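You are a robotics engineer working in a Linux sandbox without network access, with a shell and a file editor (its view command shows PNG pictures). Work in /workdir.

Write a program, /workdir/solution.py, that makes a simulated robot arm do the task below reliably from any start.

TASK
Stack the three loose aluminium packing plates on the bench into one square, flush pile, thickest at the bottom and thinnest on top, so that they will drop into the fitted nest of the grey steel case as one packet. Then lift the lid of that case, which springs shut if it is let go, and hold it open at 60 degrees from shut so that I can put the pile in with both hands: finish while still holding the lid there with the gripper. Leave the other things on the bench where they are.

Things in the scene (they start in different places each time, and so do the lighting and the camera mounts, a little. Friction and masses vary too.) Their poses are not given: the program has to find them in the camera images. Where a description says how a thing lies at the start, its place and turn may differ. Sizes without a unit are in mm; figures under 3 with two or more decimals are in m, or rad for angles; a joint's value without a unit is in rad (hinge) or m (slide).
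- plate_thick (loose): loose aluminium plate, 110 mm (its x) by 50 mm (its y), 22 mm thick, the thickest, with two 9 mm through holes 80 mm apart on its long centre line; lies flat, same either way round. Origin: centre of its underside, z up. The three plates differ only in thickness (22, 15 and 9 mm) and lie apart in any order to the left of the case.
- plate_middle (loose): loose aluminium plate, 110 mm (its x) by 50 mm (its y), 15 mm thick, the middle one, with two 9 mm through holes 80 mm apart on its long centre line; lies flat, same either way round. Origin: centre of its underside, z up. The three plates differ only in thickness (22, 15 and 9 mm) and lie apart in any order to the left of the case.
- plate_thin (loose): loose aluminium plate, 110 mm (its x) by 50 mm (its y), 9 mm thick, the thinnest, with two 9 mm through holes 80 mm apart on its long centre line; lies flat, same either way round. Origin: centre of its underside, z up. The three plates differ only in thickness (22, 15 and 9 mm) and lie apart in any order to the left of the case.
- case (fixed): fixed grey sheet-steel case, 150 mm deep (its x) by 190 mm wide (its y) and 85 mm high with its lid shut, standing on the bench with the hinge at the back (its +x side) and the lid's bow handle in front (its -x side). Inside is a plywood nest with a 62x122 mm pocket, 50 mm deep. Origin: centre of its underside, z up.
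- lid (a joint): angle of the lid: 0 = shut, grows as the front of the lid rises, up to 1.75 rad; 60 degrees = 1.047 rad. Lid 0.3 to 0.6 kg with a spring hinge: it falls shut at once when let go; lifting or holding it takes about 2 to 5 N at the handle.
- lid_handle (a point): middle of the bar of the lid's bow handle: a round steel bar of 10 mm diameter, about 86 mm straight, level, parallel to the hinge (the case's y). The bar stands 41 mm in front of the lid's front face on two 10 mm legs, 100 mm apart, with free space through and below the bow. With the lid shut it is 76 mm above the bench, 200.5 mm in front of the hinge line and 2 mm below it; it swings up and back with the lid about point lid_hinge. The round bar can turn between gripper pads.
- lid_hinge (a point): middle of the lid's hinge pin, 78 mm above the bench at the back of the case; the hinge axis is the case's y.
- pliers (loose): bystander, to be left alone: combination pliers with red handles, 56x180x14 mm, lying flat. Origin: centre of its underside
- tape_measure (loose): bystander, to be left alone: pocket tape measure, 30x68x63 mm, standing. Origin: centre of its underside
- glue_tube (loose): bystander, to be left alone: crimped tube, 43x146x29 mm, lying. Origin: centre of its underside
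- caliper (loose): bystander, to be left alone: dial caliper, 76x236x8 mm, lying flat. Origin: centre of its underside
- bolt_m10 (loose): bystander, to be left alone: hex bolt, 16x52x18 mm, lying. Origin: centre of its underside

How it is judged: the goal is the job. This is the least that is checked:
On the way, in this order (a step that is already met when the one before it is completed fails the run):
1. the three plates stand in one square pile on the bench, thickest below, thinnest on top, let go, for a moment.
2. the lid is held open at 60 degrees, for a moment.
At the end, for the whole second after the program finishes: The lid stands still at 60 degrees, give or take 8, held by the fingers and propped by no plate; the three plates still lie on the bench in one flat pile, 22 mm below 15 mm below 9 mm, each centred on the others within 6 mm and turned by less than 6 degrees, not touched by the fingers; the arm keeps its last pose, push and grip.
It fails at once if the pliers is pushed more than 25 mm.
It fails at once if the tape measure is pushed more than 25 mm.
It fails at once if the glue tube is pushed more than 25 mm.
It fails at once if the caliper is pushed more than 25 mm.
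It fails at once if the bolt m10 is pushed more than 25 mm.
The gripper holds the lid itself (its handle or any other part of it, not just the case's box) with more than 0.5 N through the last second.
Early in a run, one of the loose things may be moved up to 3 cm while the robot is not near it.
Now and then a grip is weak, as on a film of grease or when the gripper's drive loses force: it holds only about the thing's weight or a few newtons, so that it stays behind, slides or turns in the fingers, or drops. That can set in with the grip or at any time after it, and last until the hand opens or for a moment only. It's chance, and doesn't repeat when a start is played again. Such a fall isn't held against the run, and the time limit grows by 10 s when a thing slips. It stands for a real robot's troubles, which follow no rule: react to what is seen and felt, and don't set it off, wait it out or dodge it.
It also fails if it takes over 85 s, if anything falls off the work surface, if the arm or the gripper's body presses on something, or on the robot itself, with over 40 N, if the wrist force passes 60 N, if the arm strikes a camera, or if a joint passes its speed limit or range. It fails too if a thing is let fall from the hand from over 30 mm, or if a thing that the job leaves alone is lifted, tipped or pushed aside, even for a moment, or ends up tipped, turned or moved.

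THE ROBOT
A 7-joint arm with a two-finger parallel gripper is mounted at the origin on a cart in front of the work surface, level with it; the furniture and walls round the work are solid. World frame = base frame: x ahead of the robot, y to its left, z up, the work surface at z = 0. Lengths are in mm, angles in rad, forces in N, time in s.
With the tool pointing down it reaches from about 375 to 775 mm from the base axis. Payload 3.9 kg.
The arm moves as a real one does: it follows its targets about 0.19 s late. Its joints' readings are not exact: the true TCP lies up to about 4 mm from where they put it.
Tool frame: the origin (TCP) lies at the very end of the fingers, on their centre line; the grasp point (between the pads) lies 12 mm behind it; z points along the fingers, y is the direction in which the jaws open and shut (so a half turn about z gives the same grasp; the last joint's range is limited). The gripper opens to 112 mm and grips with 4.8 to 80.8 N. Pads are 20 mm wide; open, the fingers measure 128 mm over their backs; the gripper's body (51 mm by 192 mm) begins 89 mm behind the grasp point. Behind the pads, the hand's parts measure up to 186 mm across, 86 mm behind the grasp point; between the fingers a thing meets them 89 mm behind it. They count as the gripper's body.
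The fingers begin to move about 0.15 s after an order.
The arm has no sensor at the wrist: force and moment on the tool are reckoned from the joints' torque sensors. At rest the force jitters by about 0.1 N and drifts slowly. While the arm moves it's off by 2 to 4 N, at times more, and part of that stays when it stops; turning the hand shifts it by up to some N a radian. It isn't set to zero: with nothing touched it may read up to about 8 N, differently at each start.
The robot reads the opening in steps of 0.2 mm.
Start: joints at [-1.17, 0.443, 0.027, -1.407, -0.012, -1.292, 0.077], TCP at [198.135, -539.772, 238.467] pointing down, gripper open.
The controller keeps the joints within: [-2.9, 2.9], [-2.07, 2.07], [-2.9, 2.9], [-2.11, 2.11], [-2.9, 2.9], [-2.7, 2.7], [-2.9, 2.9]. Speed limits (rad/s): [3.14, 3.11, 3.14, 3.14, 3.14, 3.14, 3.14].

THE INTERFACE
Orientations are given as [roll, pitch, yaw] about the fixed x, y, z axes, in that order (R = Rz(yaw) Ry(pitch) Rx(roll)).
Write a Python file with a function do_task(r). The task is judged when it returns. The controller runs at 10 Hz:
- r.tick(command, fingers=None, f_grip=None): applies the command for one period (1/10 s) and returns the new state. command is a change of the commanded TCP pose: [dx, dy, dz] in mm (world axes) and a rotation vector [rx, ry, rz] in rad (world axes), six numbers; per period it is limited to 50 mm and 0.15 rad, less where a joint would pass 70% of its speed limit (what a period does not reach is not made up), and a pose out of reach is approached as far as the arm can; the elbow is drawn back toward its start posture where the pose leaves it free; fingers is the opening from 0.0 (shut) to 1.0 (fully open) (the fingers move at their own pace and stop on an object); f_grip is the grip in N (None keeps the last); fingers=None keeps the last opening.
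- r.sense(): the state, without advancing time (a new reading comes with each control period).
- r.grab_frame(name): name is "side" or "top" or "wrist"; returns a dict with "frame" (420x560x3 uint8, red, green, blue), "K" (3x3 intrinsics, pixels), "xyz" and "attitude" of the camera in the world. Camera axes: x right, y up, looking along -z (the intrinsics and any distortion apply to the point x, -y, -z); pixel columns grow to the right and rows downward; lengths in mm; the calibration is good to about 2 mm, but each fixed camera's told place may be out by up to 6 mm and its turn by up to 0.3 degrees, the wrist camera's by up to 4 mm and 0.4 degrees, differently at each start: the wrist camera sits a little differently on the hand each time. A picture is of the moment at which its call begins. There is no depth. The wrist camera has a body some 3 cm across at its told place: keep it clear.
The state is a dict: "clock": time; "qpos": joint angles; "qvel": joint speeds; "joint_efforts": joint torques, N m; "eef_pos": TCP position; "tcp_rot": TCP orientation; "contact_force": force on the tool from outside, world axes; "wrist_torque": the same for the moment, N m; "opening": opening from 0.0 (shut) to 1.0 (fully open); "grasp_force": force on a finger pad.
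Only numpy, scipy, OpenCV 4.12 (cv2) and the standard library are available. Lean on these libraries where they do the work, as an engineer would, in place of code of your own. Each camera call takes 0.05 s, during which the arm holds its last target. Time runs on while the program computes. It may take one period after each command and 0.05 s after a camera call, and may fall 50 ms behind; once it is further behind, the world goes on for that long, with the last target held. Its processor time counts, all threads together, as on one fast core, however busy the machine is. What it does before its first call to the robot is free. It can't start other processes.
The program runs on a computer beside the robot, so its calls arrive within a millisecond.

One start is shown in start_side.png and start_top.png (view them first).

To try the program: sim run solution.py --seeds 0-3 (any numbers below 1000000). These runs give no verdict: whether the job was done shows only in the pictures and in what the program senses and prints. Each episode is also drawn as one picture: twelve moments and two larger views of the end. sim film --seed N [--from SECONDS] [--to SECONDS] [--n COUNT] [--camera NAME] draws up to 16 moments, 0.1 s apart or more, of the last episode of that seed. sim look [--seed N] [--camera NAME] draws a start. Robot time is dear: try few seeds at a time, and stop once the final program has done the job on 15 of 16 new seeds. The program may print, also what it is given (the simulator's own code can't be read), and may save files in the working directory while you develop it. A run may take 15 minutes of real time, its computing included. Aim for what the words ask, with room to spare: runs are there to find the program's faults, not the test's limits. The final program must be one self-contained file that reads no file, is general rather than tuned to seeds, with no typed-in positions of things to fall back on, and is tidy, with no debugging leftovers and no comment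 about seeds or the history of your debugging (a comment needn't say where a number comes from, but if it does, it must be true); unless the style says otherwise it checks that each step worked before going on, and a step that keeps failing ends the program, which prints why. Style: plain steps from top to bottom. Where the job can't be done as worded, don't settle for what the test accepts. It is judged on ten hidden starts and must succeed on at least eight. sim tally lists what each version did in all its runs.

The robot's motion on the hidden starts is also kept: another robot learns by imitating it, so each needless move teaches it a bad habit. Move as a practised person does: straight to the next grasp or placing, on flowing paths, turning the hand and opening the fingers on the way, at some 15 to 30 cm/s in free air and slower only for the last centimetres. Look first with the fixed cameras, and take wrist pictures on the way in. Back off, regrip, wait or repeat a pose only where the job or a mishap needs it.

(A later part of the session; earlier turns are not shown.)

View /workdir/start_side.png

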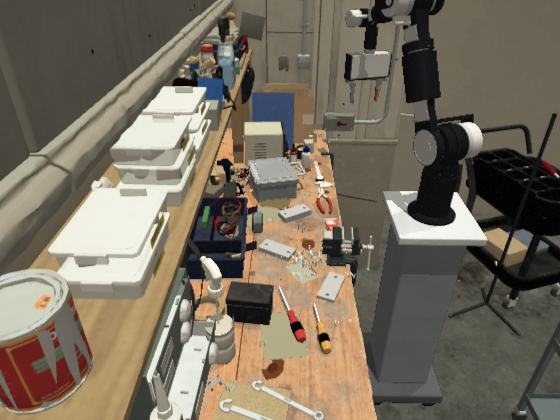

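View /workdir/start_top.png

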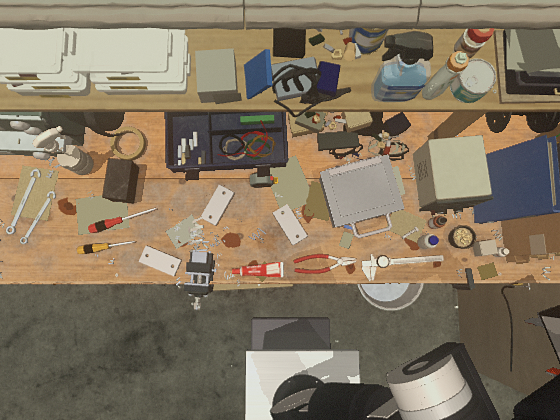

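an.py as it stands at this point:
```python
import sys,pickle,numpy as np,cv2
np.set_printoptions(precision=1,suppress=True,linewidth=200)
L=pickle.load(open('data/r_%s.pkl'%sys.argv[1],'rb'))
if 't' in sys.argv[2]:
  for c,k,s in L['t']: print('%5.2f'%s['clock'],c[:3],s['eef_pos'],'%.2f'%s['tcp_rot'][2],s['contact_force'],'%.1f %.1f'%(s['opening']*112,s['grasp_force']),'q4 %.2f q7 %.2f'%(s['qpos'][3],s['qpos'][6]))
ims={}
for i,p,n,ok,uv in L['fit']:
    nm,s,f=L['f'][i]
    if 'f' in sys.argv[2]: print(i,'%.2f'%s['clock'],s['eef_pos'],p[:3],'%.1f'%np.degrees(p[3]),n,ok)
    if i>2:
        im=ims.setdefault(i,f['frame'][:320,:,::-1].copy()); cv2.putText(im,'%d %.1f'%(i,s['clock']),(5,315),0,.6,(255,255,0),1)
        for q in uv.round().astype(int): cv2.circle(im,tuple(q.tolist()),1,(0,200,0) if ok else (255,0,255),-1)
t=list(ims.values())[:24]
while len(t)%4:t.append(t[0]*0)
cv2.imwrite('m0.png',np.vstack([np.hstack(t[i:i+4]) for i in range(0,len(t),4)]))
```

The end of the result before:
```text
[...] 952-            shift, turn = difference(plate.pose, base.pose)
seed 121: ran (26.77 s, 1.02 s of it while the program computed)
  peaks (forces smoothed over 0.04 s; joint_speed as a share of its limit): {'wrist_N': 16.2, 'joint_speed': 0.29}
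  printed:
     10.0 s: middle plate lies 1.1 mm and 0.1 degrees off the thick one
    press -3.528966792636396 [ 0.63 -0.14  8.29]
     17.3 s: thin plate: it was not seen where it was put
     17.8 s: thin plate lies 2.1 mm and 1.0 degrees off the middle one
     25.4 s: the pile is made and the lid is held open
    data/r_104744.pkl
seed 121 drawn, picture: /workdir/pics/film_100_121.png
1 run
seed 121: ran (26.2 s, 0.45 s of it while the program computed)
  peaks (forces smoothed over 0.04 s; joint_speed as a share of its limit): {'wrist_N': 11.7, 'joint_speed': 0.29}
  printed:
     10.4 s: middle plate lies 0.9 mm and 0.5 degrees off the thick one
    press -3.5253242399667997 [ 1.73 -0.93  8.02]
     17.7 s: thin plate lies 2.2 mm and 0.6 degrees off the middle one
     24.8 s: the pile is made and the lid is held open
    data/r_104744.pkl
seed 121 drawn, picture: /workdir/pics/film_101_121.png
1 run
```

```bash
cd /workdir && python an.py 1 f | tail -52 | head -32; cp m0.png m1.png; python an.py 104744 f | tail -14; python an.py 104744 t | sed -n 88,108p;  python -c "
import cv2,numpy as np; cv2.imwrite('m1.png',np.vstack([cv2.imread('m1.png'),cv2.imread('m0.png')]))"
```

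View /workdir/m1.png

```text
10 16.93 [474.1 334.1  87.1] [479.2 330.3  45.9] 130.1 11 False
10 16.93 [474.1 334.1  87.1] [476.9 333.2  45.9] 130.4 13 False
10 16.93 [474.1 334.1  87.1] [474.3 336.2  45.9] 130.3 20 False
10 16.93 [474.1 334.1  87.1] [472.1 338.8  45.9] 129.9 13 False
11 17.32 [474.6 334.4 118. ] [475.4 334.7  45.9] 130.0 28 False
11 17.32 [474.6 334.4 118. ] [473.3 334.7  46.1] 130.8 34 False
11 17.32 [474.6 334.4 118. ] [479.4 330.5  45.9] 130.5 12 False
11 17.32 [474.6 334.4 118. ] [477.2 332.9  46. ] 130.1 21 False
11 17.32 [474.6 334.4 118. ] [473.6 337.5  45.9] 130.4 22 False
11 17.32 [474.6 334.4 118. ] [472.9 338.2  45.9] 130.4 19 False
12 17.82 [474.6 334.4 120.6] [468.8 330.1  13.1] 131.3 28 False
12 17.82 [474.6 334.4 120.6] [469.4 331.4  20.8] 133.1 28 False
12 17.82 [474.6 334.4 120.6] [468.6 329.3   9.4] 129.7 25 False
12 17.82 [474.6 334.4 120.6] [470.7 331.7  17.4] 131.2 24 False
12 17.82 [474.6 334.4 120.6] [470.8 332.   16.1] 131.3 17 False
12 17.82 [474.6 334.4 120.6] [566.  435.1   9.2] 190.5 3 False
12 17.82 [474.6 334.4 120.6] [447.8 351.8   2. ] 206.2 11 False
12 17.82 [474.6 334.4 120.6] [448.5 353.5  17. ] 205.4 13 False
12 17.82 [474.6 334.4 120.6] [449.2 353.    1.6] 205.2 11 False
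12 17.82 [474.6 334.4 120.6] [449.7 350.7   4.4] 210.4 16 False
12 17.82 [474.6 334.4 120.6] [447.4 350.5   4.9] 206.0 9 False
12 17.82 [474.6 334.4 120.6] [515.  464.3   9.7] 108.5 20 False
12 17.82 [474.6 334.4 120.6] [473.9 336.2  56.3] 131.3 43 True
12 17.82 [474.6 334.4 120.6] [473.2 336.1  45.2] 130.6 25 False
12 17.82 [474.6 334.4 120.6] [471.5 332.9  34.6] 129.6 31 False
12 17.82 [474.6 334.4 120.6] [474.  335.4  44.3] 131.4 30 True
12 17.82 [474.6 334.4 120.6] [473.6 335.3  41.5] 131.0 30 False
12 17.82 [474.6 334.4 120.6] [511.1 453.1  29.7] 108.6 19 False
12 17.82 [474.6 334.4 120.6] [473.  374.1  25.6] 41.2 19 False
12 17.82 [474.6 334.4 120.6] [473.6 374.7  24.7] 41.2 19 False
12 17.82 [474.6 334.4 120.6] [471.3 372.5  26.4] 41.2 19 False
12 17.82 [474.6 334.4 120.6] [473.5 375.6  33.8] 37.0 13 False
9 14.45 [484.  294.9  97.5] [477.3 333.8  36.8] 130.6 29 True
9 14.45 [484.  294.9  97.5] [477.3 333.8  36.8] 130.6 29 True
9 14.45 [484.  294.9  97.5] [473.4 338.3  36.8] 130.6 30 True
9 14.45 [484.  294.9  97.5] [473.3 338.4  36.8] 130.5 30 True
10 17.75 [474.9 334.6  88.1] [476.1 335.2  46. ] 130.9 21 False
10 17.75 [474.9 334.6  88.1] [473.9 335.7  45.8] 131.4 25 True
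10 17.75 [474.9 334.6  88.1] [479.6 330.9  46. ] 130.6 12 False
10 17.75 [474.9 334.6  88.1] [477.4 333.6  46. ] 130.5 18 False
10 17.75 [474.9 334.6  88.1] [474.6 336.7  46. ] 130.4 19 False
10 17.75 [474.9 334.6  88.1] [472.1 339.6  46. ] 130.1 16 False
10 17.75 [474.9 334.6  88.1] [473.8 335.7  45.7] 131.4 29 True
10 17.75 [474.9 334.6  88.1] [474.9 333.8  43.2] 131.5 32 True
11 19.95 [ 460.5 -151.7  134. ] [ 582.6 -185.5   85.2] -7.0 20 True
12 20.30 [ 460.5 -176.1  122.6] [ 582.4 -184.4   85.1] -6.6 27 True
 9.37 [ 0.   0.  -0.8] [486.9 322.5  26.2] 2.28 [0.7 0.2 1.4] 50.0 12.0 q4 -1.66 q7 -1.51
 9.47 [ 0.   0.  -0.4] [487.  322.6  25.2] 2.28 [0.1 0.6 1.8] 50.0 12.0 q4 -1.66 q7 -1.52
 9.57 [ 0.   0.  -0.1] [487.1 322.7  24.5] 2.28 [0.5 0.8 1.8] 50.0 12.0 q4 -1.66 q7 -1.52
 9.67 [0. 0. 0.] [487.1 322.7  24.1] 2.28 [0.6 0.7 1.7] 50.0 12.0 q4 -1.66 q7 -1.52
 9.77 [0. 0. 0.] [487.3 322.9  24. ] 2.28 [1.3 1.4 0.6] 52.1 0.0 q4 -1.66 q7 -1.53
 9.87 [0.  0.  2.5] [487.3 323.   24. ] 2.28 [1.  1.3 0.4] 53.8 0.0 q4 -1.66 q7 -1.53
 9.97 [0.  0.  8.9] [487.8 323.4  24.6] 2.28 [1.  1.5 0.4] 54.0 0.0 q4 -1.65 q7 -1.53
10.07 [ 0.   0.  16.1] [486.9 322.9  26.2] 2.28 [ 1.6  0.9 -2.2] 54.0 0.0 q4 -1.65 q7 -1.54
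10.17 [ 0.   0.  20.8] [485.9 322.1  35.5] 2.28 [ 0.8  0.5 -1.7] 56.6 0.0 q4 -1.64 q7 -1.54
10.27 [ 0.   0.  20.8] [486.7 322.6  53. ] 2.28 [ 0.1 -2.3  0.3] 63.0 0.0 q4 -1.63 q7 -1.55
10.37 [ 0.   0.  16.1] [487.4 323.   72.8] 2.28 [-0.2 -0.1 -0.3] 63.9 0.0 q4 -1.61 q7 -1.56
10.60 [-0.2 -2.8  8.9] [487.9 323.2 104.4] 2.28 [ 0.3 -0.6 -0.8] 63.9 0.0 q4 -1.59 q7 -1.56
10.70 [-0.6 -9.7  2.5] [486.9 321.6 110.2] 2.28 [0.4 0.2 0.4] 63.9 0.0 q4 -1.58 q7 -1.56
10.80 [ -1.  -17.6   0. ] [487.5 317.4 116.4] 2.26 [-0.6 -0.9  0.4] 63.9 0.0 q4 -1.58 q7 -1.56
10.90 [ -1.3 -22.8   0. ] [486.8 307.7 120.5] 2.21 [1.2 0.6 0.5] 63.9 0.0 q4 -1.59 q7 -1.53
11.00 [ -1.3 -23.5  -1.7] [483.7 290.3 121.1] 2.14 [-0.8  0.5  0.3] 63.9 0.0 q4 -1.62 q7 -1.50
11.10 [ -1.3 -23.5  -5.8] [482.9 269.2 120.8] 2.06 [ 0.4  0.8 -0.3] 63.9 0.0 q4 -1.65 q7 -1.46
11.20 [ -1.3 -22.8 -10.6] [482.1 246.6 118. ] 1.96 [-0.1 -0.5 -0.2] 63.9 0.0 q4 -1.68 q7 -1.42
11.30 [ -1.  -17.6 -13.7] [481.2 223.9 111.5] 1.87 [ 0.2 -0.6 -1.5] 63.9 0.0 q4 -1.71 q7 -1.38
11.40 [ -0.6  -9.7 -13.7] [480.6 203.4 102.7] 1.79 [-0.7 -2.7  0.4] 63.9 0.0 q4 -1.74 q7 -1.34
11.55 [  1.   -2.2 -10.6] [480.4 183.1  88.4] 1.71 [ 0.3 -0.9  0.6] 63.9 0.0 q4 -1.78 q7 -1.31
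```

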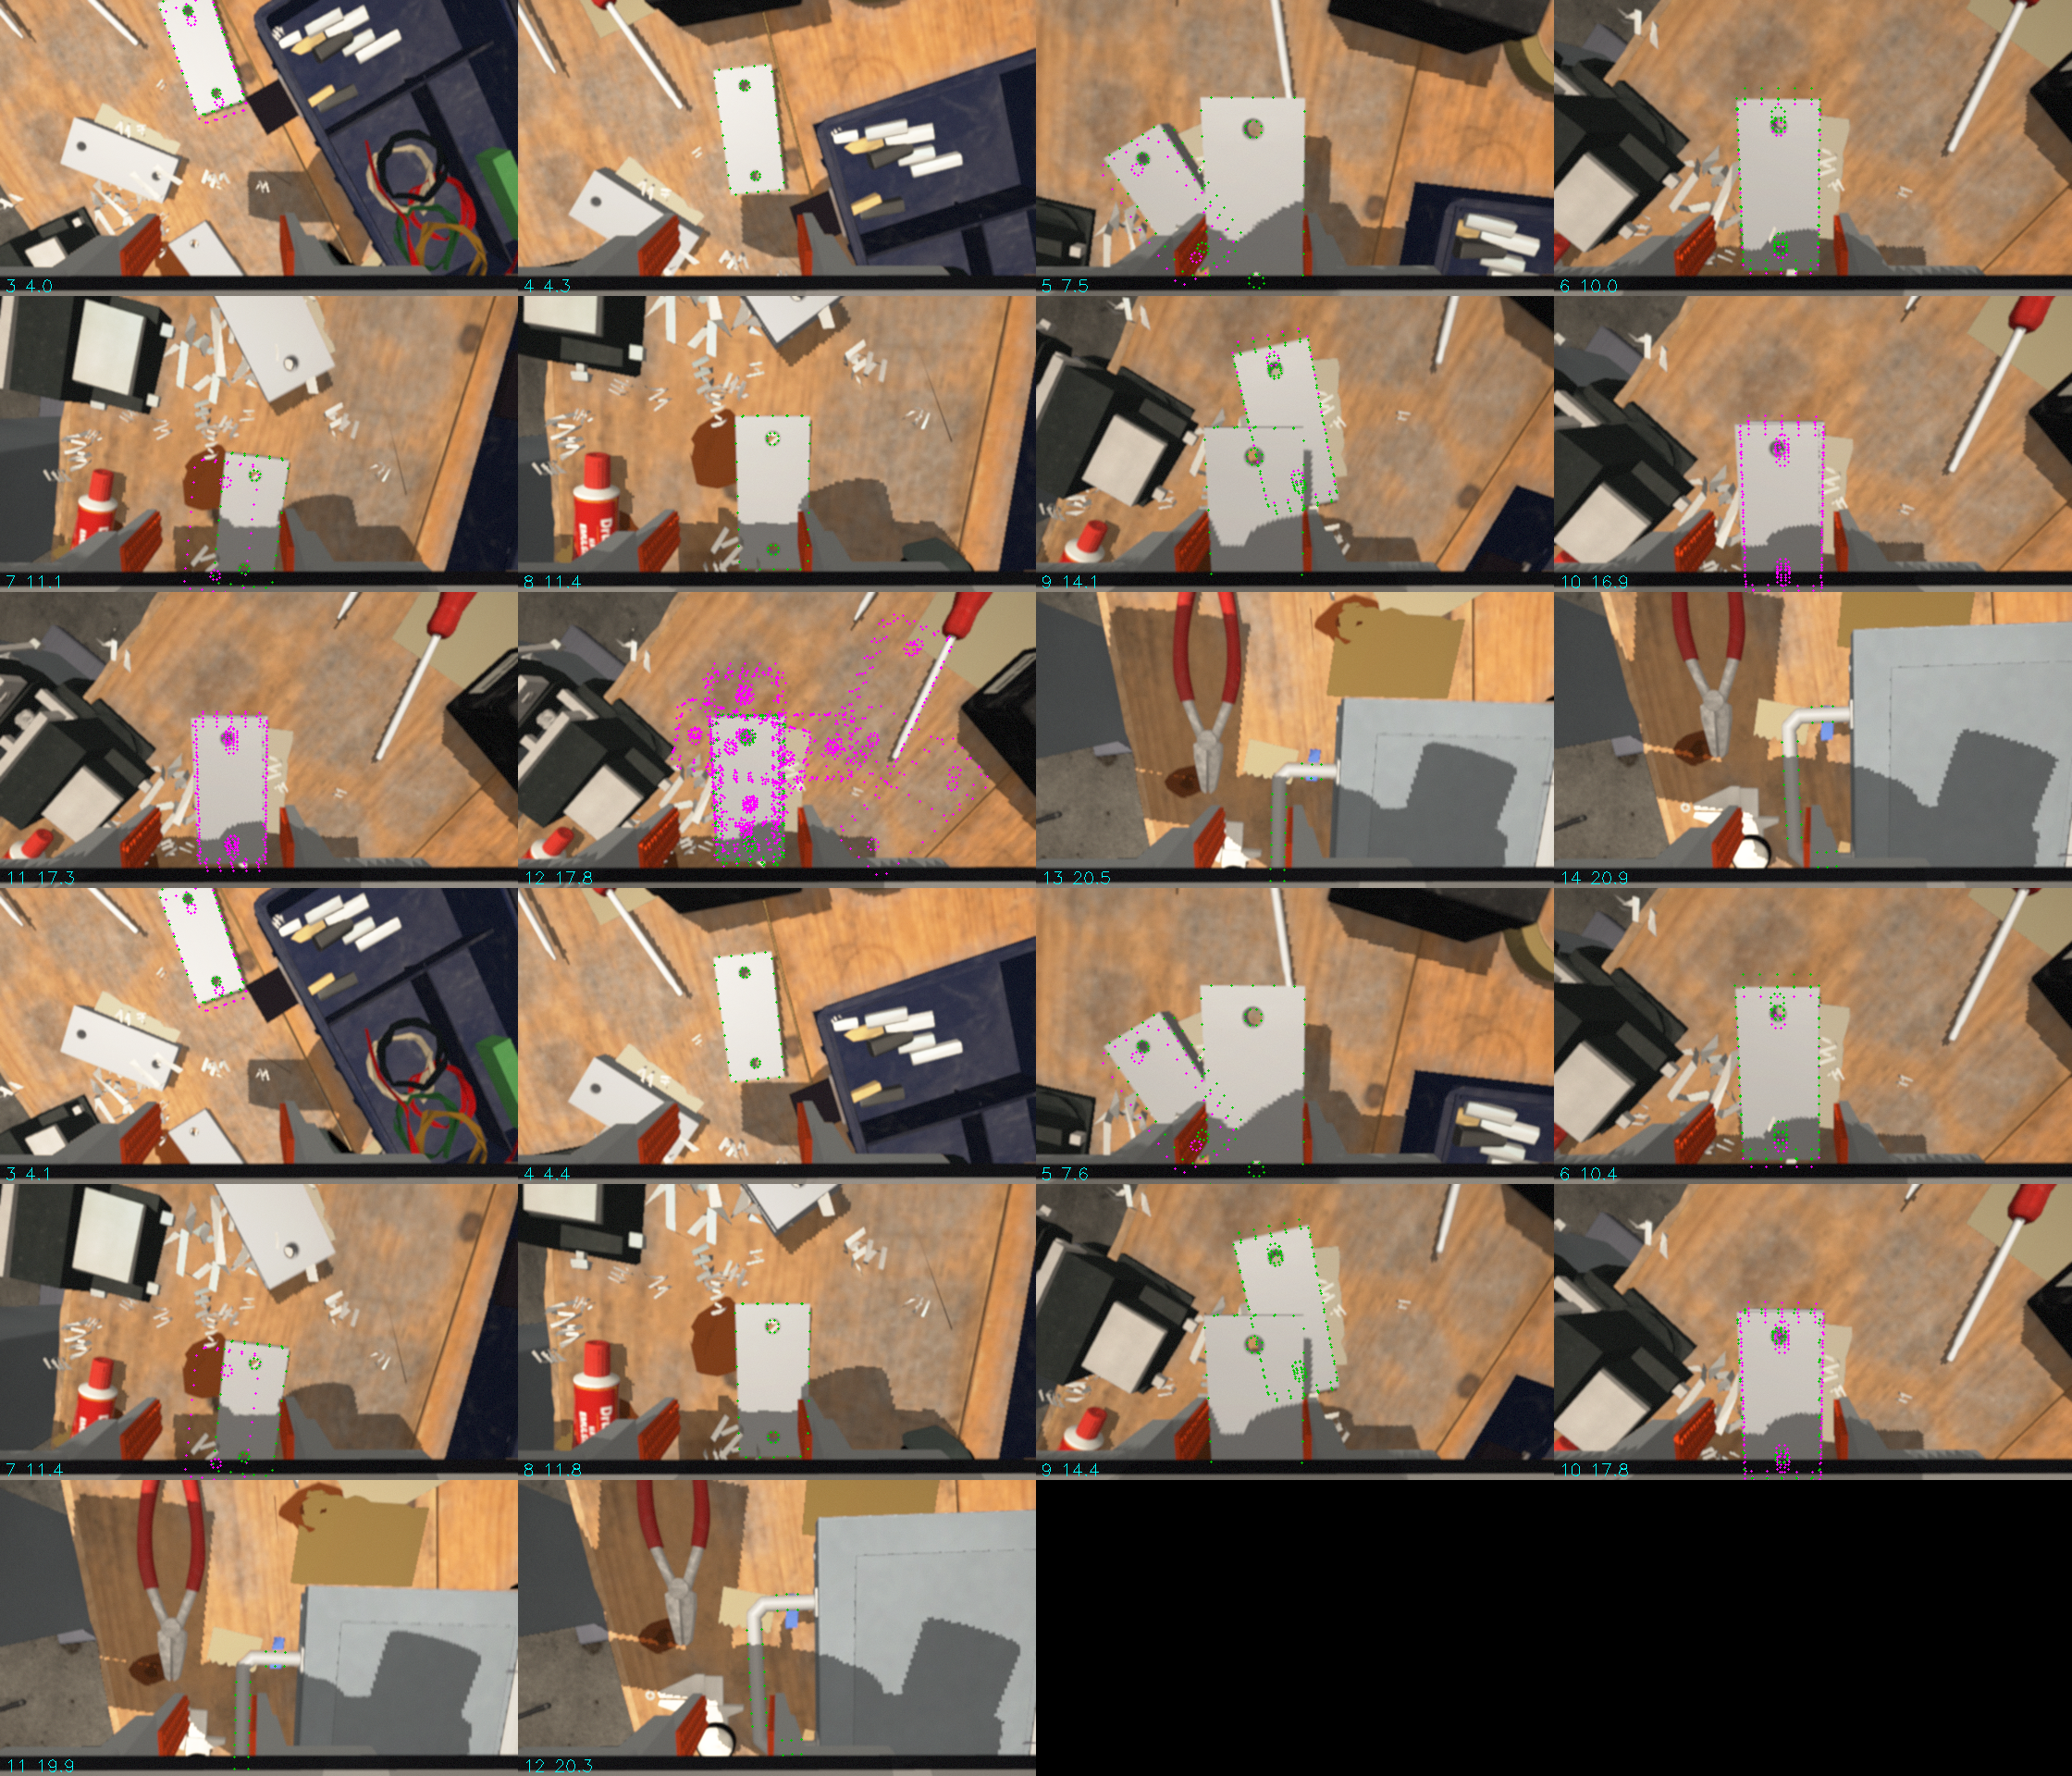

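```bash
cd /workdir && cat > inj2.py <<'E'

_put=Job.put_on; _n=[0]
def put_on(self,plate,base,load,yaw):
    _n[0]+=1; a=self.arm
    if _n[0]<=2:
        old=a.feel_down
        def fd(e):
            a.feel_down=old; a.to_above(a.goal[:3]+turned([0,-9,0],yaw),a.goal[3],4); return old(e)
        a.feel_down=fd
    return _put(self,plate,base,load,yaw)
Job.put_on=put_on
_m=Job.measure
def measure(self,plate,view,*k):
    if plate.name=='middle' and _n[0] in (1,2) and plate.pose[2]>30 and not (_n[0]==2 and self.plates[2].at_rest): return True
    return _m(self,plate,view,*k)
Job.measure=measure
E
cat solution.py inj2.py hook.py > dev2.py; sim run dev2.py --seeds 121; python an.py 104744 n
```

View /workdir/m0.png

```text
seed 121: ran (39.34 s, 0.69 s of it while the program computed)
  peaks (forces smoothed over 0.04 s; joint_speed as a share of its limit): {'wrist_N': 29.28, 'joint_speed': 0.29}
  printed:
     10.1 s: middle plate: it was not seen where it was put
     10.5 s: middle plate lies 8.3 mm and 0.3 degrees off the thick one
     17.6 s: middle plate: it was not seen where it was put
     18.0 s: middle plate lies 6.4 mm and 0.2 degrees off the thick one
     24.7 s: middle plate lies 2.4 mm and 0.4 degrees off the thick one
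     30.9 s: thin plate lies 1.5 mm and 0.5 degrees off the middle one
     37.9 s: the pile is made and the lid is held open
    data/r_104744.pkl
seed 121 drawn, picture: /workdir/pics/film_102_121.png
1 run
```

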